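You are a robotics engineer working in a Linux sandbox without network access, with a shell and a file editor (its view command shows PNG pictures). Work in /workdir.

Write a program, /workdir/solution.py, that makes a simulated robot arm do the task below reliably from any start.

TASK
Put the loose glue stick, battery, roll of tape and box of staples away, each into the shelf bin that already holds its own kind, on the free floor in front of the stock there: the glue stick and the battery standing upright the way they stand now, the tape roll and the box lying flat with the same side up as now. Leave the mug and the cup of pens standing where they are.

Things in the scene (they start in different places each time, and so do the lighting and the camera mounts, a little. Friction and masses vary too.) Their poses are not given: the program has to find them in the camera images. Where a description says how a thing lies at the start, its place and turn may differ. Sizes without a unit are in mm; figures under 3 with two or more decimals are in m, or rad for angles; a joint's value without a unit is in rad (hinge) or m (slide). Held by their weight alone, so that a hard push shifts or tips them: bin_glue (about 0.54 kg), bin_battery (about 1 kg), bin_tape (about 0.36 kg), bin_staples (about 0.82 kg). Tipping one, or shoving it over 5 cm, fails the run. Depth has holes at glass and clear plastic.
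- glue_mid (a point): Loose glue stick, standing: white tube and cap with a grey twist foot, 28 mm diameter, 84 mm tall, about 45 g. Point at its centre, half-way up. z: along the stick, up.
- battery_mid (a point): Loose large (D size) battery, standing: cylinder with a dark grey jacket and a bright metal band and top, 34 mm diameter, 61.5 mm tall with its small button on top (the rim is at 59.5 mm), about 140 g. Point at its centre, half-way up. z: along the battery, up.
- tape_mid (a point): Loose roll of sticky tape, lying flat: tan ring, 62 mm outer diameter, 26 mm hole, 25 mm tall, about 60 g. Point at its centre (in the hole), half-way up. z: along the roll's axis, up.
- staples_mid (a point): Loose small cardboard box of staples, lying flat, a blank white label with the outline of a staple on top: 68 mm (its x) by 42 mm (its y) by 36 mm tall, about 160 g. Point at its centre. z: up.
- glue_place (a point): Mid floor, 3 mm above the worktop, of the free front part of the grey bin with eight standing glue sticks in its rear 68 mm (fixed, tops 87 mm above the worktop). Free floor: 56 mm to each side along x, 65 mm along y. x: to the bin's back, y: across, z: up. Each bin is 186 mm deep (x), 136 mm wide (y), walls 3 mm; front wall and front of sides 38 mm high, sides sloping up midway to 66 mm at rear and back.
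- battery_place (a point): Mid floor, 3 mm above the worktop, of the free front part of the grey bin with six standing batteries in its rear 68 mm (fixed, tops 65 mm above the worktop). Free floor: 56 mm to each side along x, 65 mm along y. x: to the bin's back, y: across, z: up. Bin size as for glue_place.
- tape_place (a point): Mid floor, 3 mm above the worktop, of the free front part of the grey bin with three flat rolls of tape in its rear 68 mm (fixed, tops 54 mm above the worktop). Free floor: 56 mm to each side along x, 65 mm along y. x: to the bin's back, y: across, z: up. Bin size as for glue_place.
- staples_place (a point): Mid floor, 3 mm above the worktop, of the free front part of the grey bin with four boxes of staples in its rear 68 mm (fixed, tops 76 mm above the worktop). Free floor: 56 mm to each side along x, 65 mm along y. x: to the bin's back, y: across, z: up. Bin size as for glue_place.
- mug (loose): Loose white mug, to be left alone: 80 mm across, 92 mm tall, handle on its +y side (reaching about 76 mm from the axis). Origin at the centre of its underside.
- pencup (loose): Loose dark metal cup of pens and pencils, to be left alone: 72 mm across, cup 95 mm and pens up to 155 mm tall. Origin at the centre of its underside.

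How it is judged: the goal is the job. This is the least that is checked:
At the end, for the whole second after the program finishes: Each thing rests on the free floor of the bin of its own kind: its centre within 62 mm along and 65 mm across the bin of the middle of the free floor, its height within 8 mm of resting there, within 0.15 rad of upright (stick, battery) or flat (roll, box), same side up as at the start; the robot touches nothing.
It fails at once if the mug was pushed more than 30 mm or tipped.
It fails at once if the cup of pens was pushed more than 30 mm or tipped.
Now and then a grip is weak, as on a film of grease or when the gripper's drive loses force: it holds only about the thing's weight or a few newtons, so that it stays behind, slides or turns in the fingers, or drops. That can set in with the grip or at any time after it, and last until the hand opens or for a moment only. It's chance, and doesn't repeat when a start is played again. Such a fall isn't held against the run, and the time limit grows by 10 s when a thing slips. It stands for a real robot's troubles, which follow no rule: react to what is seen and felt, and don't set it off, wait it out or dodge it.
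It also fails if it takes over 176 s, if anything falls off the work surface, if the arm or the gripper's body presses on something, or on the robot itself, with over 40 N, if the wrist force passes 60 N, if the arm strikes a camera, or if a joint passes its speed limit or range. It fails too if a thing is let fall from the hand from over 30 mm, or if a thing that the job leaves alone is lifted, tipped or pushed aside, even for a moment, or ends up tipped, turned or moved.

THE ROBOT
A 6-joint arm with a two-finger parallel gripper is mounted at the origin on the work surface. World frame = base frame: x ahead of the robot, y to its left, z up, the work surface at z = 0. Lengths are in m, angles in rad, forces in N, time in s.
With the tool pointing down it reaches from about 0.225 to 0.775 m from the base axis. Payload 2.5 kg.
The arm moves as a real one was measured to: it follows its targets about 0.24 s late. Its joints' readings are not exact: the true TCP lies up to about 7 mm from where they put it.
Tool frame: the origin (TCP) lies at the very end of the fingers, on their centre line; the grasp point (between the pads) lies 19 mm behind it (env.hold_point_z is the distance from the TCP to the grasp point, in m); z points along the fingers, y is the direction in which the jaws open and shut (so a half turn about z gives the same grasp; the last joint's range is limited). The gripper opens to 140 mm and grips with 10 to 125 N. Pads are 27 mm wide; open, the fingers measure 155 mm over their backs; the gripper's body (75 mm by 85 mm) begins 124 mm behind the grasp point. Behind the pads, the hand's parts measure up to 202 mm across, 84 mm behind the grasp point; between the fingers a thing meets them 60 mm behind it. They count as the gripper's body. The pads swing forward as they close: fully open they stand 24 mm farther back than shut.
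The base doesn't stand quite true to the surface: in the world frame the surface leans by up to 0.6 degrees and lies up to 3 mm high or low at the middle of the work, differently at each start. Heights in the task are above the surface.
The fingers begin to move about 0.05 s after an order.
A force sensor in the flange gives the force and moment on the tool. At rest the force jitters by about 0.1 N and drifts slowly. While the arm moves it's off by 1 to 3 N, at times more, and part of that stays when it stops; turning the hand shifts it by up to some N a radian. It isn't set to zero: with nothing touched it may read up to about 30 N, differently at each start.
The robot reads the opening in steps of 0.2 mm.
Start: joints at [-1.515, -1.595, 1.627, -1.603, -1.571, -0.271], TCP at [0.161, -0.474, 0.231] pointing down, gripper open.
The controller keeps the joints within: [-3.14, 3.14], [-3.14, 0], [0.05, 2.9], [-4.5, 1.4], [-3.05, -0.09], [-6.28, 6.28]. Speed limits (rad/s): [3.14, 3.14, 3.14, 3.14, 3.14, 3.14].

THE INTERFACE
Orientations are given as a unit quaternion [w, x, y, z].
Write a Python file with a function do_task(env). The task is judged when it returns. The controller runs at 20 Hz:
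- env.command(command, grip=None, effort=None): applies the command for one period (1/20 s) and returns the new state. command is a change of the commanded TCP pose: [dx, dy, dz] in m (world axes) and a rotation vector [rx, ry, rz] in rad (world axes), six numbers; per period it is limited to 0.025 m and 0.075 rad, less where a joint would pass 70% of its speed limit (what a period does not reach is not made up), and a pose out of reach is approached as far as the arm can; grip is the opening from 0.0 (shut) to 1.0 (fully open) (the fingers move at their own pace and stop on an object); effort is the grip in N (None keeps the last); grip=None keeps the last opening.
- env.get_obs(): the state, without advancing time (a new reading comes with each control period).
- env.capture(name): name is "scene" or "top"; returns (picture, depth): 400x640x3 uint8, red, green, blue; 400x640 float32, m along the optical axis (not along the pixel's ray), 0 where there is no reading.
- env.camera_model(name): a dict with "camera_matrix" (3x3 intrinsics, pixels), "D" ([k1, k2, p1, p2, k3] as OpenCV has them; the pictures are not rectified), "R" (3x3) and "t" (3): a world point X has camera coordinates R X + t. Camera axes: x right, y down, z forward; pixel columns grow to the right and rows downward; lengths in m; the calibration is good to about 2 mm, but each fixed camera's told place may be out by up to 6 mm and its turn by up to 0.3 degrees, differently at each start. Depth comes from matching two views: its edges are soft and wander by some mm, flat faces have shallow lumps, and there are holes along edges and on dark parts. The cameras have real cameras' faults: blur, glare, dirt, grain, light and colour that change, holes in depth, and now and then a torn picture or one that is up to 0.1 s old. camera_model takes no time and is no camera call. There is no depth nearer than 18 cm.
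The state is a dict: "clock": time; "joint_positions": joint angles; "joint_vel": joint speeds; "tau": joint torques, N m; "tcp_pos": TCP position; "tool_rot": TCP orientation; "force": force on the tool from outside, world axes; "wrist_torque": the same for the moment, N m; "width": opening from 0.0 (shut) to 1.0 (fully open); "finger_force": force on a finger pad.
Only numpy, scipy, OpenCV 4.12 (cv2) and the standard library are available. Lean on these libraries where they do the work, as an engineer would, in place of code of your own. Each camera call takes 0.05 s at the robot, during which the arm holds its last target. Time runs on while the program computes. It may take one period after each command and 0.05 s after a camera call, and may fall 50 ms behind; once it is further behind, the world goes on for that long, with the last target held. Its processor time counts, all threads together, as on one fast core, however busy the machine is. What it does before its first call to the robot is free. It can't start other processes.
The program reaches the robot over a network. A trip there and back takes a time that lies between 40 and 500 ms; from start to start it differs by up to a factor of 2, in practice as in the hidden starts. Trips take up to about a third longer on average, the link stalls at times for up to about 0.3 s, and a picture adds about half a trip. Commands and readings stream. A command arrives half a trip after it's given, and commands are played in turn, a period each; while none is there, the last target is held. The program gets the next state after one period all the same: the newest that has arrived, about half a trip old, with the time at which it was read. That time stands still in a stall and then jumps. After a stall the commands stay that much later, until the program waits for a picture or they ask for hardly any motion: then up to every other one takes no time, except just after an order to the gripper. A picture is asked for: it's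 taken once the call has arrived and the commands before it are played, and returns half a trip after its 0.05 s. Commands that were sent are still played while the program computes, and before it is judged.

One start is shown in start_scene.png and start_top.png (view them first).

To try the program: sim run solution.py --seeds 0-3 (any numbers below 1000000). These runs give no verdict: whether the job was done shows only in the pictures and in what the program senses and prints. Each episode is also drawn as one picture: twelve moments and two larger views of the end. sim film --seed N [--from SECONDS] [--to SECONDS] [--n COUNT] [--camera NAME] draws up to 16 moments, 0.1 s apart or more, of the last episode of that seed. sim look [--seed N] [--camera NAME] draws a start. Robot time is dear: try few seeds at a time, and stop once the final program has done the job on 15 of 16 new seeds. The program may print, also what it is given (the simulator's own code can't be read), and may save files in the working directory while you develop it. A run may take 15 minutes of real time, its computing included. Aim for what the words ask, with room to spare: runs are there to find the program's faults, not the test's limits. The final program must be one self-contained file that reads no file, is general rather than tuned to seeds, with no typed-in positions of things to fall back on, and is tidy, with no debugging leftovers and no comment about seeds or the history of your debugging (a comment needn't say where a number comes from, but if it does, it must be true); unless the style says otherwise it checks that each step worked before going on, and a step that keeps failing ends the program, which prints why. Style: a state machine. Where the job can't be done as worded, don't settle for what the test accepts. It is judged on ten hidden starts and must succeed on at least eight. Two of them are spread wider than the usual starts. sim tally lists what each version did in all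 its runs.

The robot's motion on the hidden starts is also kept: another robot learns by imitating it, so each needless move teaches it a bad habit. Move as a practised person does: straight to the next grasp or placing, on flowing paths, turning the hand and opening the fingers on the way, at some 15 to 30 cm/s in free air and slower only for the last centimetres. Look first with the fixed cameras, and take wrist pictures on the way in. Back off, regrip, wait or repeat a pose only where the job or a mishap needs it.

View /workdir/start_scene.png

View /workdir/start_top.png

```bash
cd /workdir; ls -la; sim --help; sim run --help; sim look --help; sim film --help; nproc; python3 -c "import cv2, scipy, numpy; print(cv2.__version__, scipy.__version__, numpy.__version__)"; python3 -c "import matplotlib"
```

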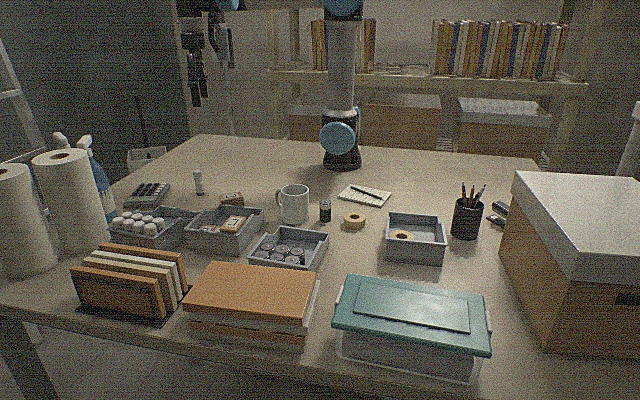

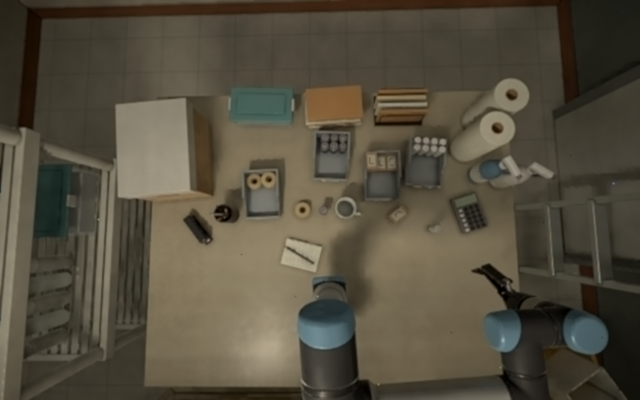

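```text
total 884
drwxr-xr-x  3 agent agent   4096 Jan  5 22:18 .
drwxr-xr-x 23 root  root    4096 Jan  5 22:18 ..
drwxr-xr-x  2 agent agent   4096 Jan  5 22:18 pics
-rw-r--r--  1 agent agent 646738 Jan  1  1970 start_scene.png
-rw-r--r--  1 agent agent 245411 Jan  1  1970 start_top.png
usage: sim [-h] {run,look,film,tally} ...

positional arguments:
  {run,look,film,tally}

options:
  -h, --help            show this help message and exit
usage: sim run [-h] [--seeds SEEDS] [--film] program

positional arguments:
  program

options:
  -h, --help     show this help message and exit
  --seeds SEEDS
  --film
usage: sim look [-h] [--seed SEED] [--camera CAMERA]

options:
  -h, --help       show this help message and exit
  --seed SEED
  --camera CAMERA
usage: sim film [-h] [--seed SEED] [--from START] [--to STOP] [--n N]
                [--camera CAMERA]

options:
  -h, --help       show this help message and exit
  --seed SEED
  --from START
  --to STOP
  --n N
  --camera CAMERA
4
4.12.0 1.16.1 2.3.5
Traceback (most recent call last):
  File "<string>", line 1, in <module>
    import matplotlib
ModuleNotFoundError: No module named 'matplotlib'
```

```bash
cd /workdir; mkdir -p data; cat > grab.py <<'E'
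import numpy as np, pickle, os, time
def do_task(env):
    o=env.get_obs(); print(o, env.hold_point_z, [a for a in dir(env) if not a.startswith('_')])
    d={'obs':o}
    for c in ('top','scene'):
        d[c+'_m']=env.camera_model(c); d[c]=[]
        for i in range(4):
            d[c].append(env.capture(c)); print(env.get_obs()['clock'])
    print(d['top_m'],d['scene_m'])
    k=int(abs(d['top_m']['t'][0])*1e9)%100000
    pickle.dump(d,open('data/raw_%d.pkl'%k,'wb')); print('KEY',k)
E
time sim run grab.py --seeds 0-1; ls data pics
```

```text
seed 0: ran (3.68 s)
  peaks (forces smoothed over 0.04 s; joint_speed as a share of its limit): {'wrist_N': 0.03, 'joint_speed': 0.0}
  printed:
    {'clock': 0.0, 'joint_positions': array([-1.515312, -1.594512,  1.627224, -1.6035  , -1.5708  , -0.271332]), 'joint_vel': array([ 0.00013018, -0.0001267 , -0.00149265, -0.00055446, -0.00067596,
            0.00049514]), 'tau': array([-8.11991139e-02, -2.23799600e+01, -2.37371226e+01, -2.67125672e+00,
            5.25597407e-03,  4.14848115e-03]), 'tcp_pos': array([ 0.16050613, -0.47353691,  0.23119284]), 'tool_rot': array([-2.09271364e-06,  8.12720586e-01, -5.82653627e-01, -4.04073469e-06]), 'force': array([  8.27203629,  16.04284185, -26.88094432]), 'wrist_torque': array([ 0.54097945, -0.02013544,  0.15601926]), 'finger_force': 0.0, 'width': 0.9994214285714286} 0.0188 ['PlanningError', 'camera_model', 'capture', 'command', 'get_obs', 'hold_point_z']
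    0.2
    0.55
    0.8333
    1.1417
    1.4417
    1.7333
    2.0083
    2.3
    {'camera_matrix': array([[291.41111111,   0.        , 320.62222222],
           [  0.        , 291.23333333, 203.58888889],
           [  0.        ,   0.        ,   1.        ]]), 'D': array([0., 0., 0., 0., 0.]), 'R': array([[-0.00735128, -0.99996705, -0.00344254],
           [-0.99681496,  0.0076014 , -0.07938605],
           [ 0.07940961,  0.00284799, -0.996838  ]]), 't': array([0.01737407, 0.47328232, 1.16244355])} {'camera_matrix': array([[385.92777778,   0.        , 319.67222222],
           [  0.        , 385.76111111, 204.13333333],
           [  0.        ,   0.        ,   1.        ]]), 'D': array([-7.390e-03, -5.318e-02, -5.800e-04,  2.000e-05,  3.621e-02]), 'R': array([[-0.23412635,  0.97211826,  0.01307429],
           [ 0.46623219,  0.12406851, -0.87591926],
           [-0.85311922, -0.19898012, -0.48228053]]), 't': array([ 0.07792151, -0.17001756,  1.49639153])}
    KEY 74066
seed 1: ran (3.52 s)
  peaks (forces smoothed over 0.04 s; joint_speed as a share of its limit): {'wrist_N': 0.02, 'joint_speed': 0.0}
  printed:
    {'clock': 0.0, 'joint_positions': array([-1.5153  , -1.594488,  1.6272  , -1.603512, -1.5708  , -0.271296]), 'joint_vel': array([-1.86284262e-04,  3.19825373e-05, -4.74007190e-04, -3.70565982e-04,
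            8.96237976e-04,  9.76840168e-04]), 'tau': array([ 2.04247059e-01, -2.26352846e+01, -2.37177268e+01, -2.65893655e+00,
            3.28971941e-02,  9.78272926e-03]), 'tcp_pos': array([ 0.16051261, -0.47354928,  0.23119428]), 'tool_rot': array([ 2.58224325e-06,  8.12713594e-01, -5.82663380e-01, -2.79709964e-07]), 'force': array([  2.4288251 , -15.19144774,  -6.92884511]), 'wrist_torque': array([0.05419516, 0.00141855, 0.03789399]), 'finger_force': 0.0, 'width': 0.9994214285714286} 0.0188 ['PlanningError', 'camera_model', 'capture', 'command', 'get_obs', 'hold_point_z']
    0.1917
    0.4583
    0.75
    1.0333
    1.3
    1.6
    1.875
    2.1417
    {'camera_matrix': array([[291.41111111,   0.        , 320.62222222],
           [  0.        , 291.23333333, 203.58888889],
           [  0.        ,   0.        ,   1.        ]]), 'D': array([0., 0., 0., 0., 0.]), 'R': array([[-2.01419535e-02, -9.99795530e-01, -1.78907259e-03],
           [-9.96504900e-01,  2.02206943e-02, -8.10500265e-02],
           [ 8.10696305e-02,  1.50313731e-04, -9.96708429e-01]]), 't': array([0.0380239 , 0.46858941, 1.18133691])} {'camera_matrix': array([[385.92777778,   0.        , 319.67222222],
           [  0.        , 385.76111111, 204.13333333],
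           [  0.        ,   0.        ,   1.        ]]), 'D': array([-7.390e-03, -5.318e-02, -5.800e-04,  2.000e-05,  3.621e-02]), 'R': array([[-0.20359198,  0.97900884,  0.00959117],
           [ 0.44234027,  0.10071854, -0.89117387],
           [-0.8734331 , -0.17719329, -0.45356053]]), 't': array([ 0.05576287, -0.16860385,  1.482904  ])}
    KEY 23899
2 run
data:
raw_23899.pkl
raw_74066.pkl

pics:

real	0m9.254s
user	0m0.032s
sys	0m0.002s
```

```bash
cd /workdir; mv data/raw_74066.pkl data/s0.pkl; mv data/raw_23899.pkl data/s1.pkl
cat > grab.py <<'E'
import numpy as np, pickle
def do_task(env):
    d={'obs':env.get_obs()}
    for c in ('top','scene'):
        d[c+'_m']=env.camera_model(c); d[c]=[]
        for i in range(4):
            d[c].append(env.capture(c))
    k=int(abs(d['top_m']['t'][0])*1e9)%100000
    pickle.dump(d,open('data/raw_%d.pkl'%k,'wb')); print('KEY',k)
E
sim run grab.py --seeds 2-13 > g.log; grep -E "^seed|KEY" g.log | paste - - | tee /dev/stderr | awk '{gsub(":","",$2); system("mv data/raw_"$NF".pkl data/s"$2".pkl")}'
cat > viz.py <<'E'
import numpy as np, pickle, cv2, sys
def load(s): return pickle.load(open(f'data/s{s}.pkl','rb'))
def cloud(m,dep):
    h,w=dep.shape; u,v=np.meshgrid(np.arange(w),np.arange(h))
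    r=cv2.undistortPoints(np.stack([u,v],-1).reshape(-1,1,2).astype(float),m['camera_matrix'],m['D']).reshape(h,w,2)
    P=np.dstack([r*dep[...,None],dep]); return (P-m['t'])@m['R']
if __name__=='__main__':
    ims=[]
    for s in range(12):
        d=load(s); im=np.mean([f[0] for f in d['top']],0)[60:320,110:560,::-1]
        ims.append(cv2.resize(np.clip(im*1.4,0,255).astype(np.uint8),None,fx=1.4,fy=1.4,interpolation=cv2.INTER_CUBIC))
    cv2.imwrite('a.png',np.vstack([np.hstack(ims[i:i+3]) for i in range(0,12,3)]))
    d=load(0); rows=[]
    for c,sl in (('top',np.s_[110:280,190:490]),('scene',np.s_[130:300,150:450])):
        im=np.mean([f[0] for f in d[c]],0)[sl][...,::-1].astype(np.uint8)
        o=[im]
        for k in (0,1):
            P=cloud(d[c+'_m'],d[c][k][1])[sl]
            z=cv2.applyColorMap(np.clip((P[...,2]+.02)/.13*255,0,255).astype(np.uint8),cv2.COLORMAP_TURBO); z[d[c][k][1][sl]==0]=0; o.append(z)
        rows.append(np.vstack([cv2.resize(x,None,fx=3,fy=3,interpolation=cv2.INTER_NEAREST) for x in o]))
        print(-d[c+'_m']['R'].T@d[c+'_m']['t'])
    cv2.imwrite('b.png',np.hstack(rows))
E
python3 viz.py
```

View /workdir/a.png

View /workdir/b.png

```text
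[0.37959344 0.01046526 1.19639973]
[1.37411152 0.24309708 0.57174007]
seed 2: ran (4.01 s)	    KEY 71418
seed 3: ran (4.23 s)	    KEY 93848
seed 4: ran (3.33 s)	    KEY 25627
seed 5: ran (4.12 s)	    KEY 36846
seed 6: ran (3.53 s)	    KEY 63586
seed 7: ran (3.79 s)	    KEY 15020
seed 8: ran (3.38 s)	    KEY 15636
seed 9: ran (3.61 s)	    KEY 51437
seed 10: ran (3.28 s)	    KEY 76766
seed 11: ran (4.33 s)	    KEY 45656
seed 12: ran (3.31 s)	    KEY 48945
seed 13: ran (3.69 s)	    KEY 16141
```

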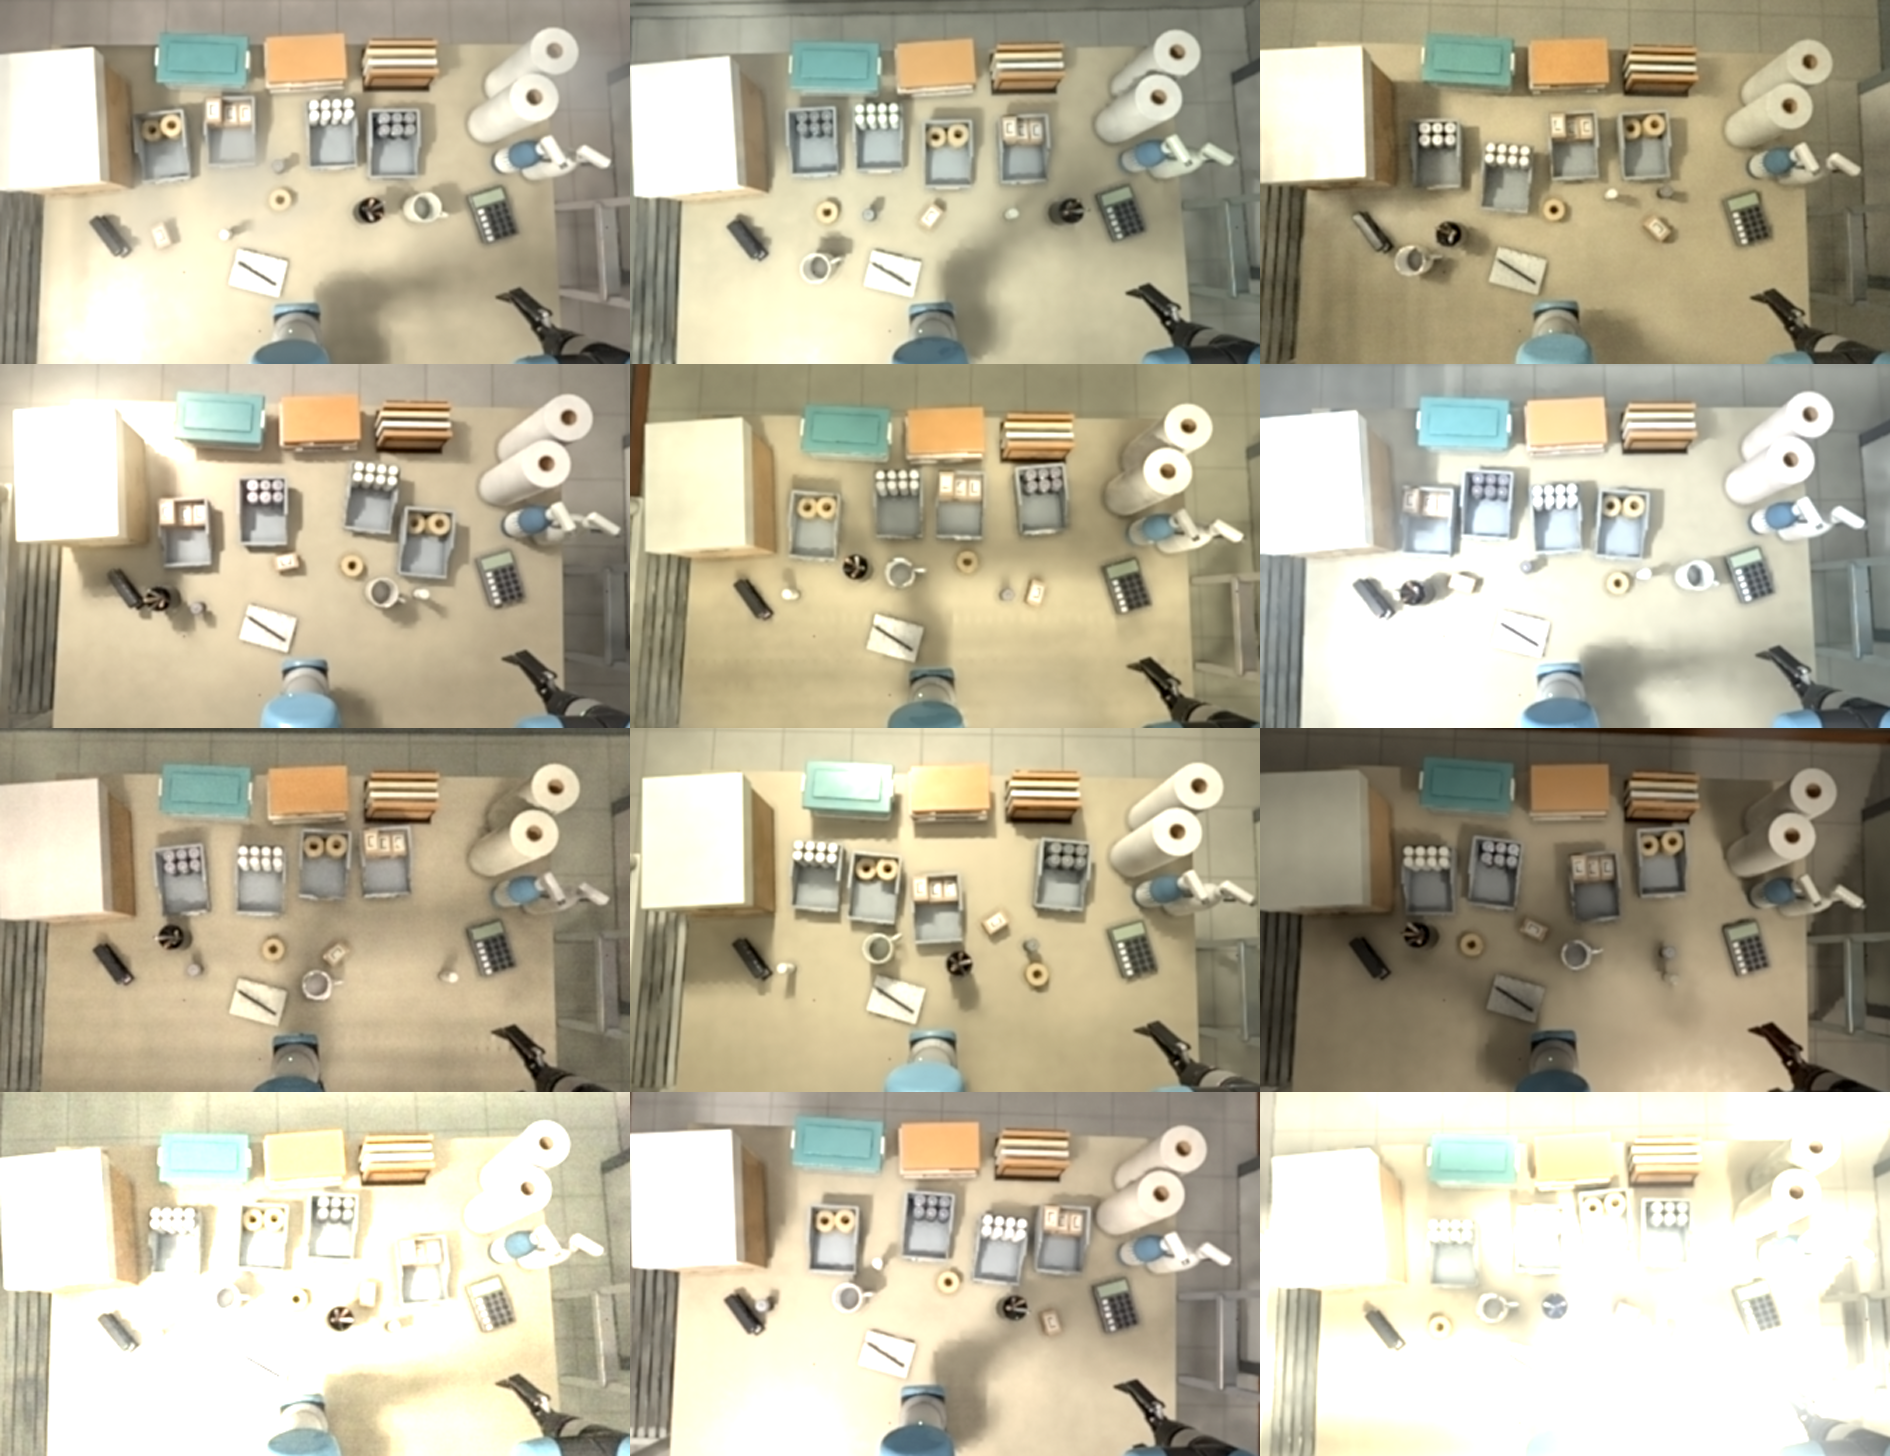

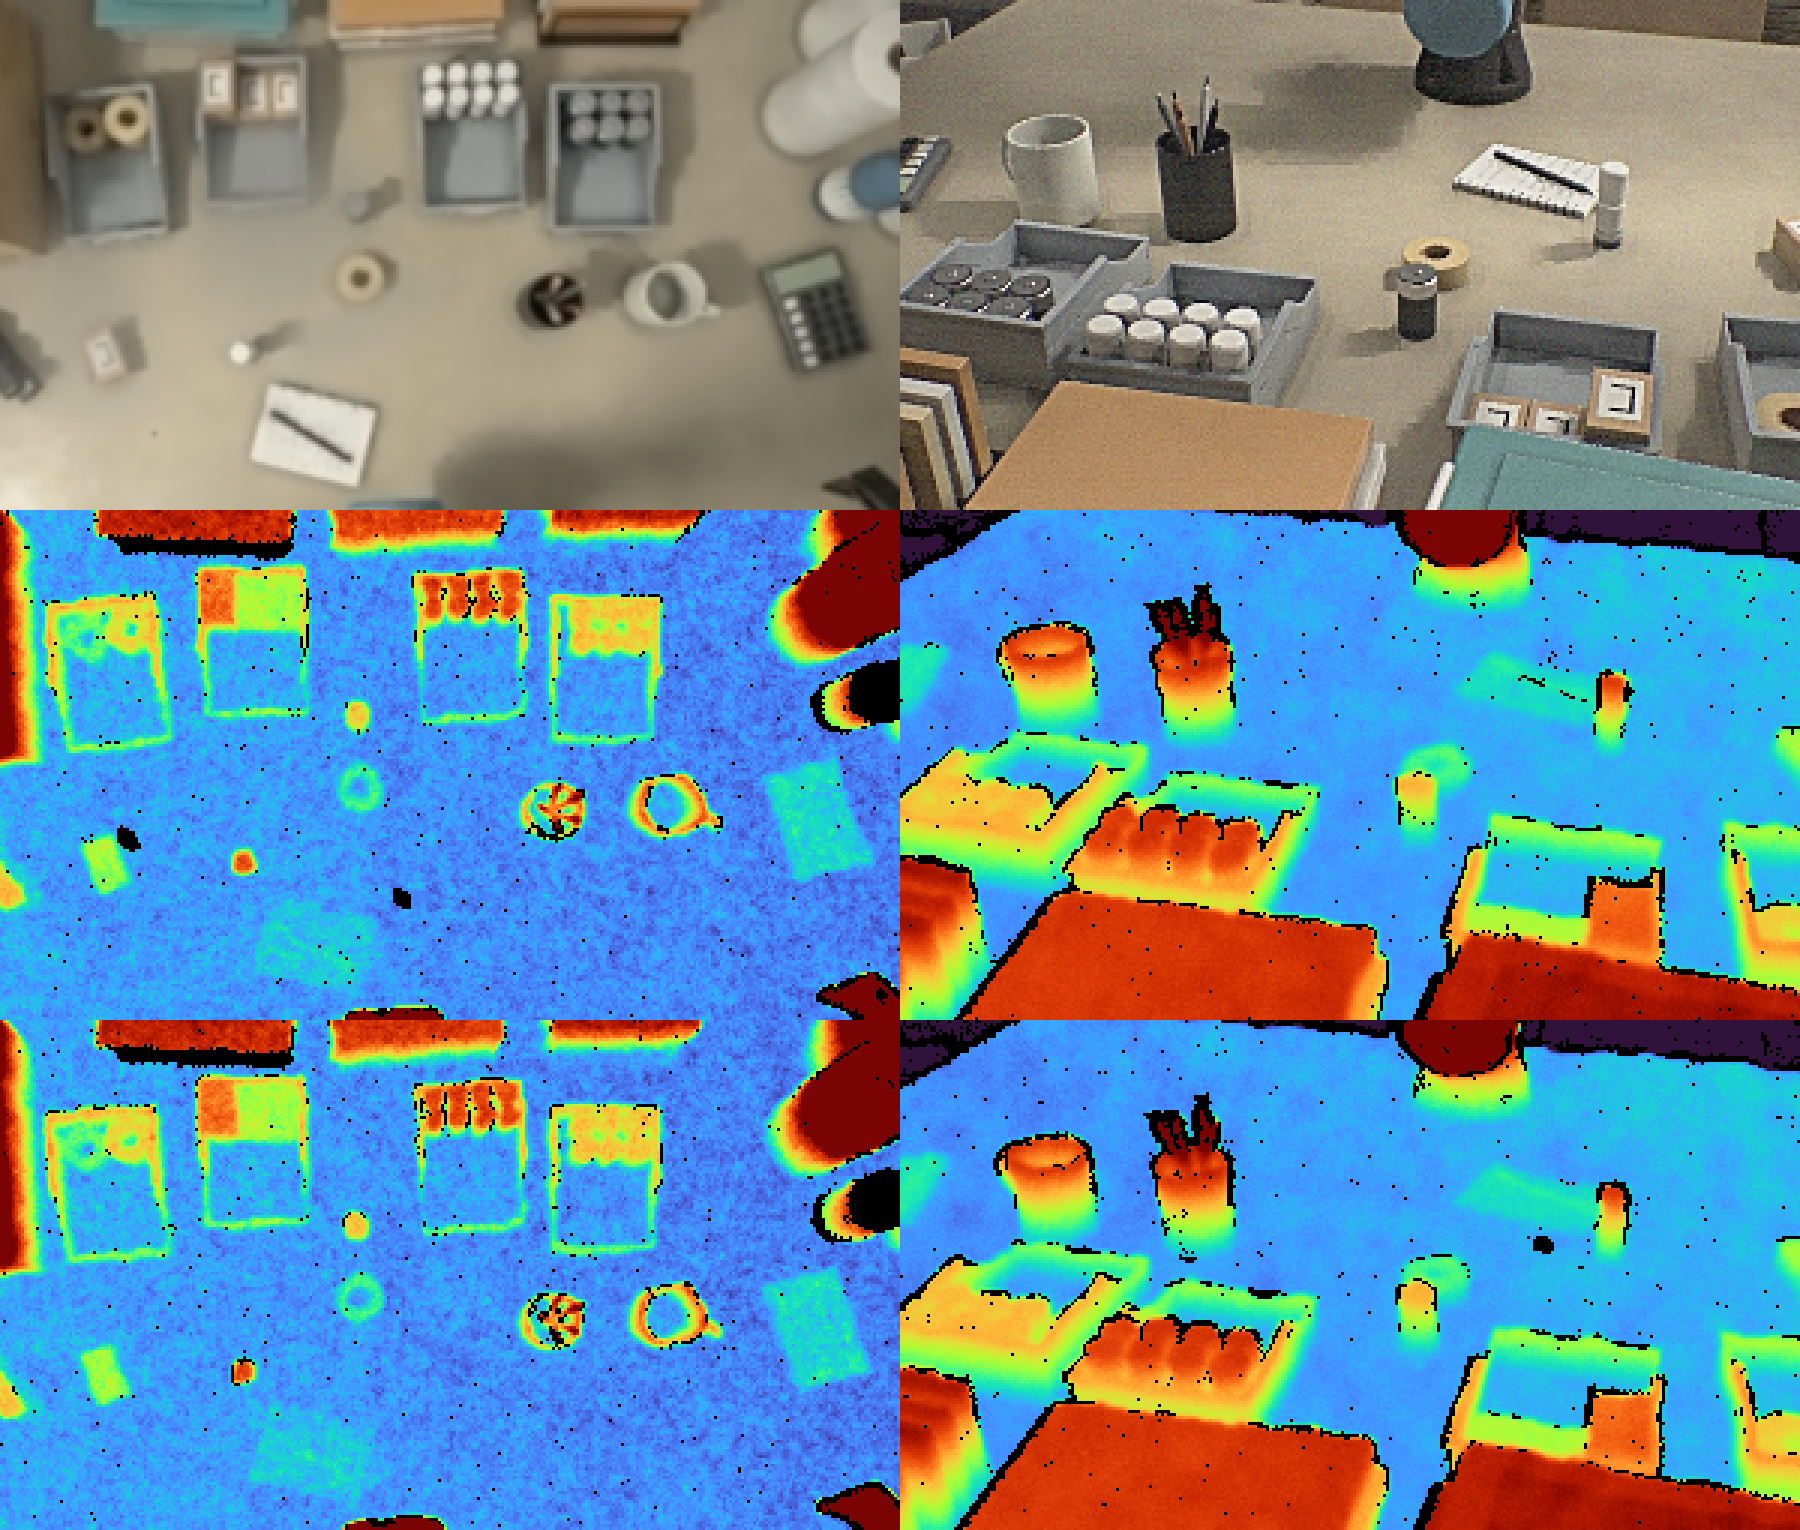

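```bash
cd /workdir; cat > viz2.py <<'E'
from viz import *
import warnings; warnings.simplefilter('ignore')
def lev(d,c):
    D=np.array([f[1] for f in d[c]]); D[D==0]=np.nan; Dm=np.nanmedian(D,0)
    P=cloud(d[c+'_m'],Dm)
    m=(P[...,0]>.1)&(P[...,0]<.75)&(abs(P[...,1])<.55)&(abs(P[...,2])<.04)
    Q=P[m]; A=np.c_[Q[:,0]-.45,Q[:,1],np.ones(len(Q))]; k=np.ones(len(Q),bool)
    for t in (.02,.01,.006,.005,.005):
        w=np.linalg.lstsq(A[k],Q[k,2],rcond=None)[0]; r=Q[:,2]-A@w; k=abs(r)<t
    print(c,np.round(w*1000,1),round(r[k].std()*1000,2),[round(np.nanmedian((x-Dm)[m])*1000,1) for x in D],end=' | ')
    P[...,2]-=(P[...,0]-.45)*w[0]+P[...,1]*w[1]+w[2]
    return P
ims=[];res=[]
for s in range(14):
    d=load(s); o=[]
    for c in ('top','scene'):
        P=lev(d,c).reshape(-1,3); P=P[np.isfinite(P[:,2])]; P=P[np.argsort(P[:,2])]
        H=np.full((175,330),-1.); i=((.85-P[:,0])/.004).astype(int); j=((.66-P[:,1])/.004).astype(int); k=(i>=0)&(i<175)&(j>=0)&(j<330)
        H[i[k],j[k]]=P[k,2]
        H=np.where(H==-1,cv2.dilate(H,np.ones((2,2))),H)
        z=cv2.applyColorMap(np.clip((H+.01)/.11*255,0,255).astype(np.uint8),cv2.COLORMAP_TURBO); z[H==-1]=0;o.append(z)
        if s<3: res.append(cv2.resize(cv2.applyColorMap(np.clip((H+.01)/.02*255,0,255).astype(np.uint8),cv2.COLORMAP_TURBO),None,fx=2,fy=2))
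    print(); ims.append(cv2.resize(o[0],None,fx=2,fy=2,interpolation=0))
cv2.imwrite('a.png',np.vstack([np.hstack(ims[i:i+3]) for i in range(0,12,3)]))
cv2.imwrite('b.png',np.vstack([np.hstack(res[i:i+2]) for i in range(0,6,2)]))
E
python3 viz2.py; sim look --seed 0 --camera foo
```

View /workdir/a.png

View /workdir/b.png

```text
top [1.6 7.  5. ] 2.17 [np.float32(0.0), np.float32(0.0), np.float32(-0.0), np.float32(0.0)] | scene [-2.9  9.5  8. ] 1.72 [np.float32(0.0), np.float32(0.0), np.float32(-0.0), np.float32(0.0)] | 
top [-7.6  4.9 -2.9] 2.2 [np.float32(0.0), np.float32(0.0), np.float32(0.0), np.float32(-0.0)] | scene [-6.1  2.8 -4.2] 1.79 [np.float32(0.0), np.float32(-0.2), np.float32(0.0), np.float32(0.2)] | 
top [6.5 7.8 3. ] 2.19 [np.float32(-0.0), np.float32(0.0), np.float32(0.0), np.float32(0.0)] | scene [ 2.7 13.  -5.9] 1.81 [np.float32(0.0), np.float32(0.0), np.float32(-0.0), np.float32(-0.0)] | 
top [10.5 -0.3 -0.3] 2.19 [np.float32(-0.0), np.float32(0.0), np.float32(0.0), np.float32(-0.0)] | scene [12.4  1.4 -4.9] 1.76 [np.float32(0.0), np.float32(0.0), np.float32(0.0), np.float32(-0.0)] | 
top [-6.  -1.4 -5.4] 2.21 [np.float32(-0.0), np.float32(0.0), np.float32(-0.0), np.float32(0.1)] | scene [-7.2 -1.   8.2] 1.7 [np.float32(0.0), np.float32(0.0), np.float32(0.0), np.float32(0.0)] | 
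top [ 1.5  9.9 -3.8] 2.19 [np.float32(-0.0), np.float32(0.0), np.float32(0.0), np.float32(-0.0)] | scene [-0.1  7.9  1.9] 1.82 [np.float32(-0.0), np.float32(0.0), np.float32(-0.0), np.float32(0.0)] | 
top [-4.6 -2.5  7.2] 2.16 [np.float32(-0.0), np.float32(0.0), np.float32(0.0), np.float32(0.0)] | scene [-4.7  2.2  2.3] 1.78 [np.float32(-0.0), np.float32(0.1), np.float32(0.0), np.float32(-0.0)] | 
top [9.3 7.4 1.1] 2.18 [np.float32(0.0), np.float32(0.0), np.float32(0.0), np.float32(0.0)] | scene [2.6 9.  5.5] 1.64 [np.float32(0.0), np.float32(-0.0), np.float32(0.1), np.float32(-0.1)] | 
top [-2.2 -0.1  1.9] 2.19 [np.float32(0.0), np.float32(0.0), np.float32(0.0), np.float32(0.0)] | scene [ 0.8 -5.6 -1.7] 1.89 [np.float32(0.0), np.float32(0.0), np.float32(-0.1), np.float32(0.1)] | 
top [-3.8 -3.8 -2.8] 2.21 [np.float32(0.0), np.float32(0.0), np.float32(0.0), np.float32(0.0)] | scene [-3.8  0.2 -0.7] 1.81 [np.float32(0.0), np.float32(0.0), np.float32(-0.1), np.float32(0.1)] | 
top [-6.3  7.1 -1.2] 2.23 [np.float32(0.0), np.float32(0.0), np.float32(0.0), np.float32(0.0)] | scene [-1.7  4.   0. ] 1.78 [np.float32(-0.1), np.float32(0.1), np.float32(0.0), np.float32(0.0)] | 
top [ 2.7 -4.2 -0.5] 2.23 [np.float32(0.0), np.float32(0.0), np.float32(0.0), np.float32(0.0)] | scene [ 2.2 -4.5 -2.9] 1.67 [np.float32(-0.0), np.float32(0.0), np.float32(0.0), np.float32(0.0)] | 
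top [10.9 -1.5 -4.2] 2.2 [np.float32(0.0), np.float32(0.0), np.float32(0.0), np.float32(0.0)] | scene [12.4 -6.9 -6.7] 1.77 [np.float32(0.0), np.float32(-0.1), np.float32(0.0), np.float32(0.0)] | 
top [-0.8  3.3  1.6] 2.19 [np.float32(0.0), np.float32(-0.0), np.float32(0.0), np.float32(0.0)] | scene [-1.1  1.5 -1.1] 1.79 [np.float32(0.0), np.float32(0.2), np.float32(-0.2), np.float32(-0.0)] | 
refused: cameras: scene, top
```

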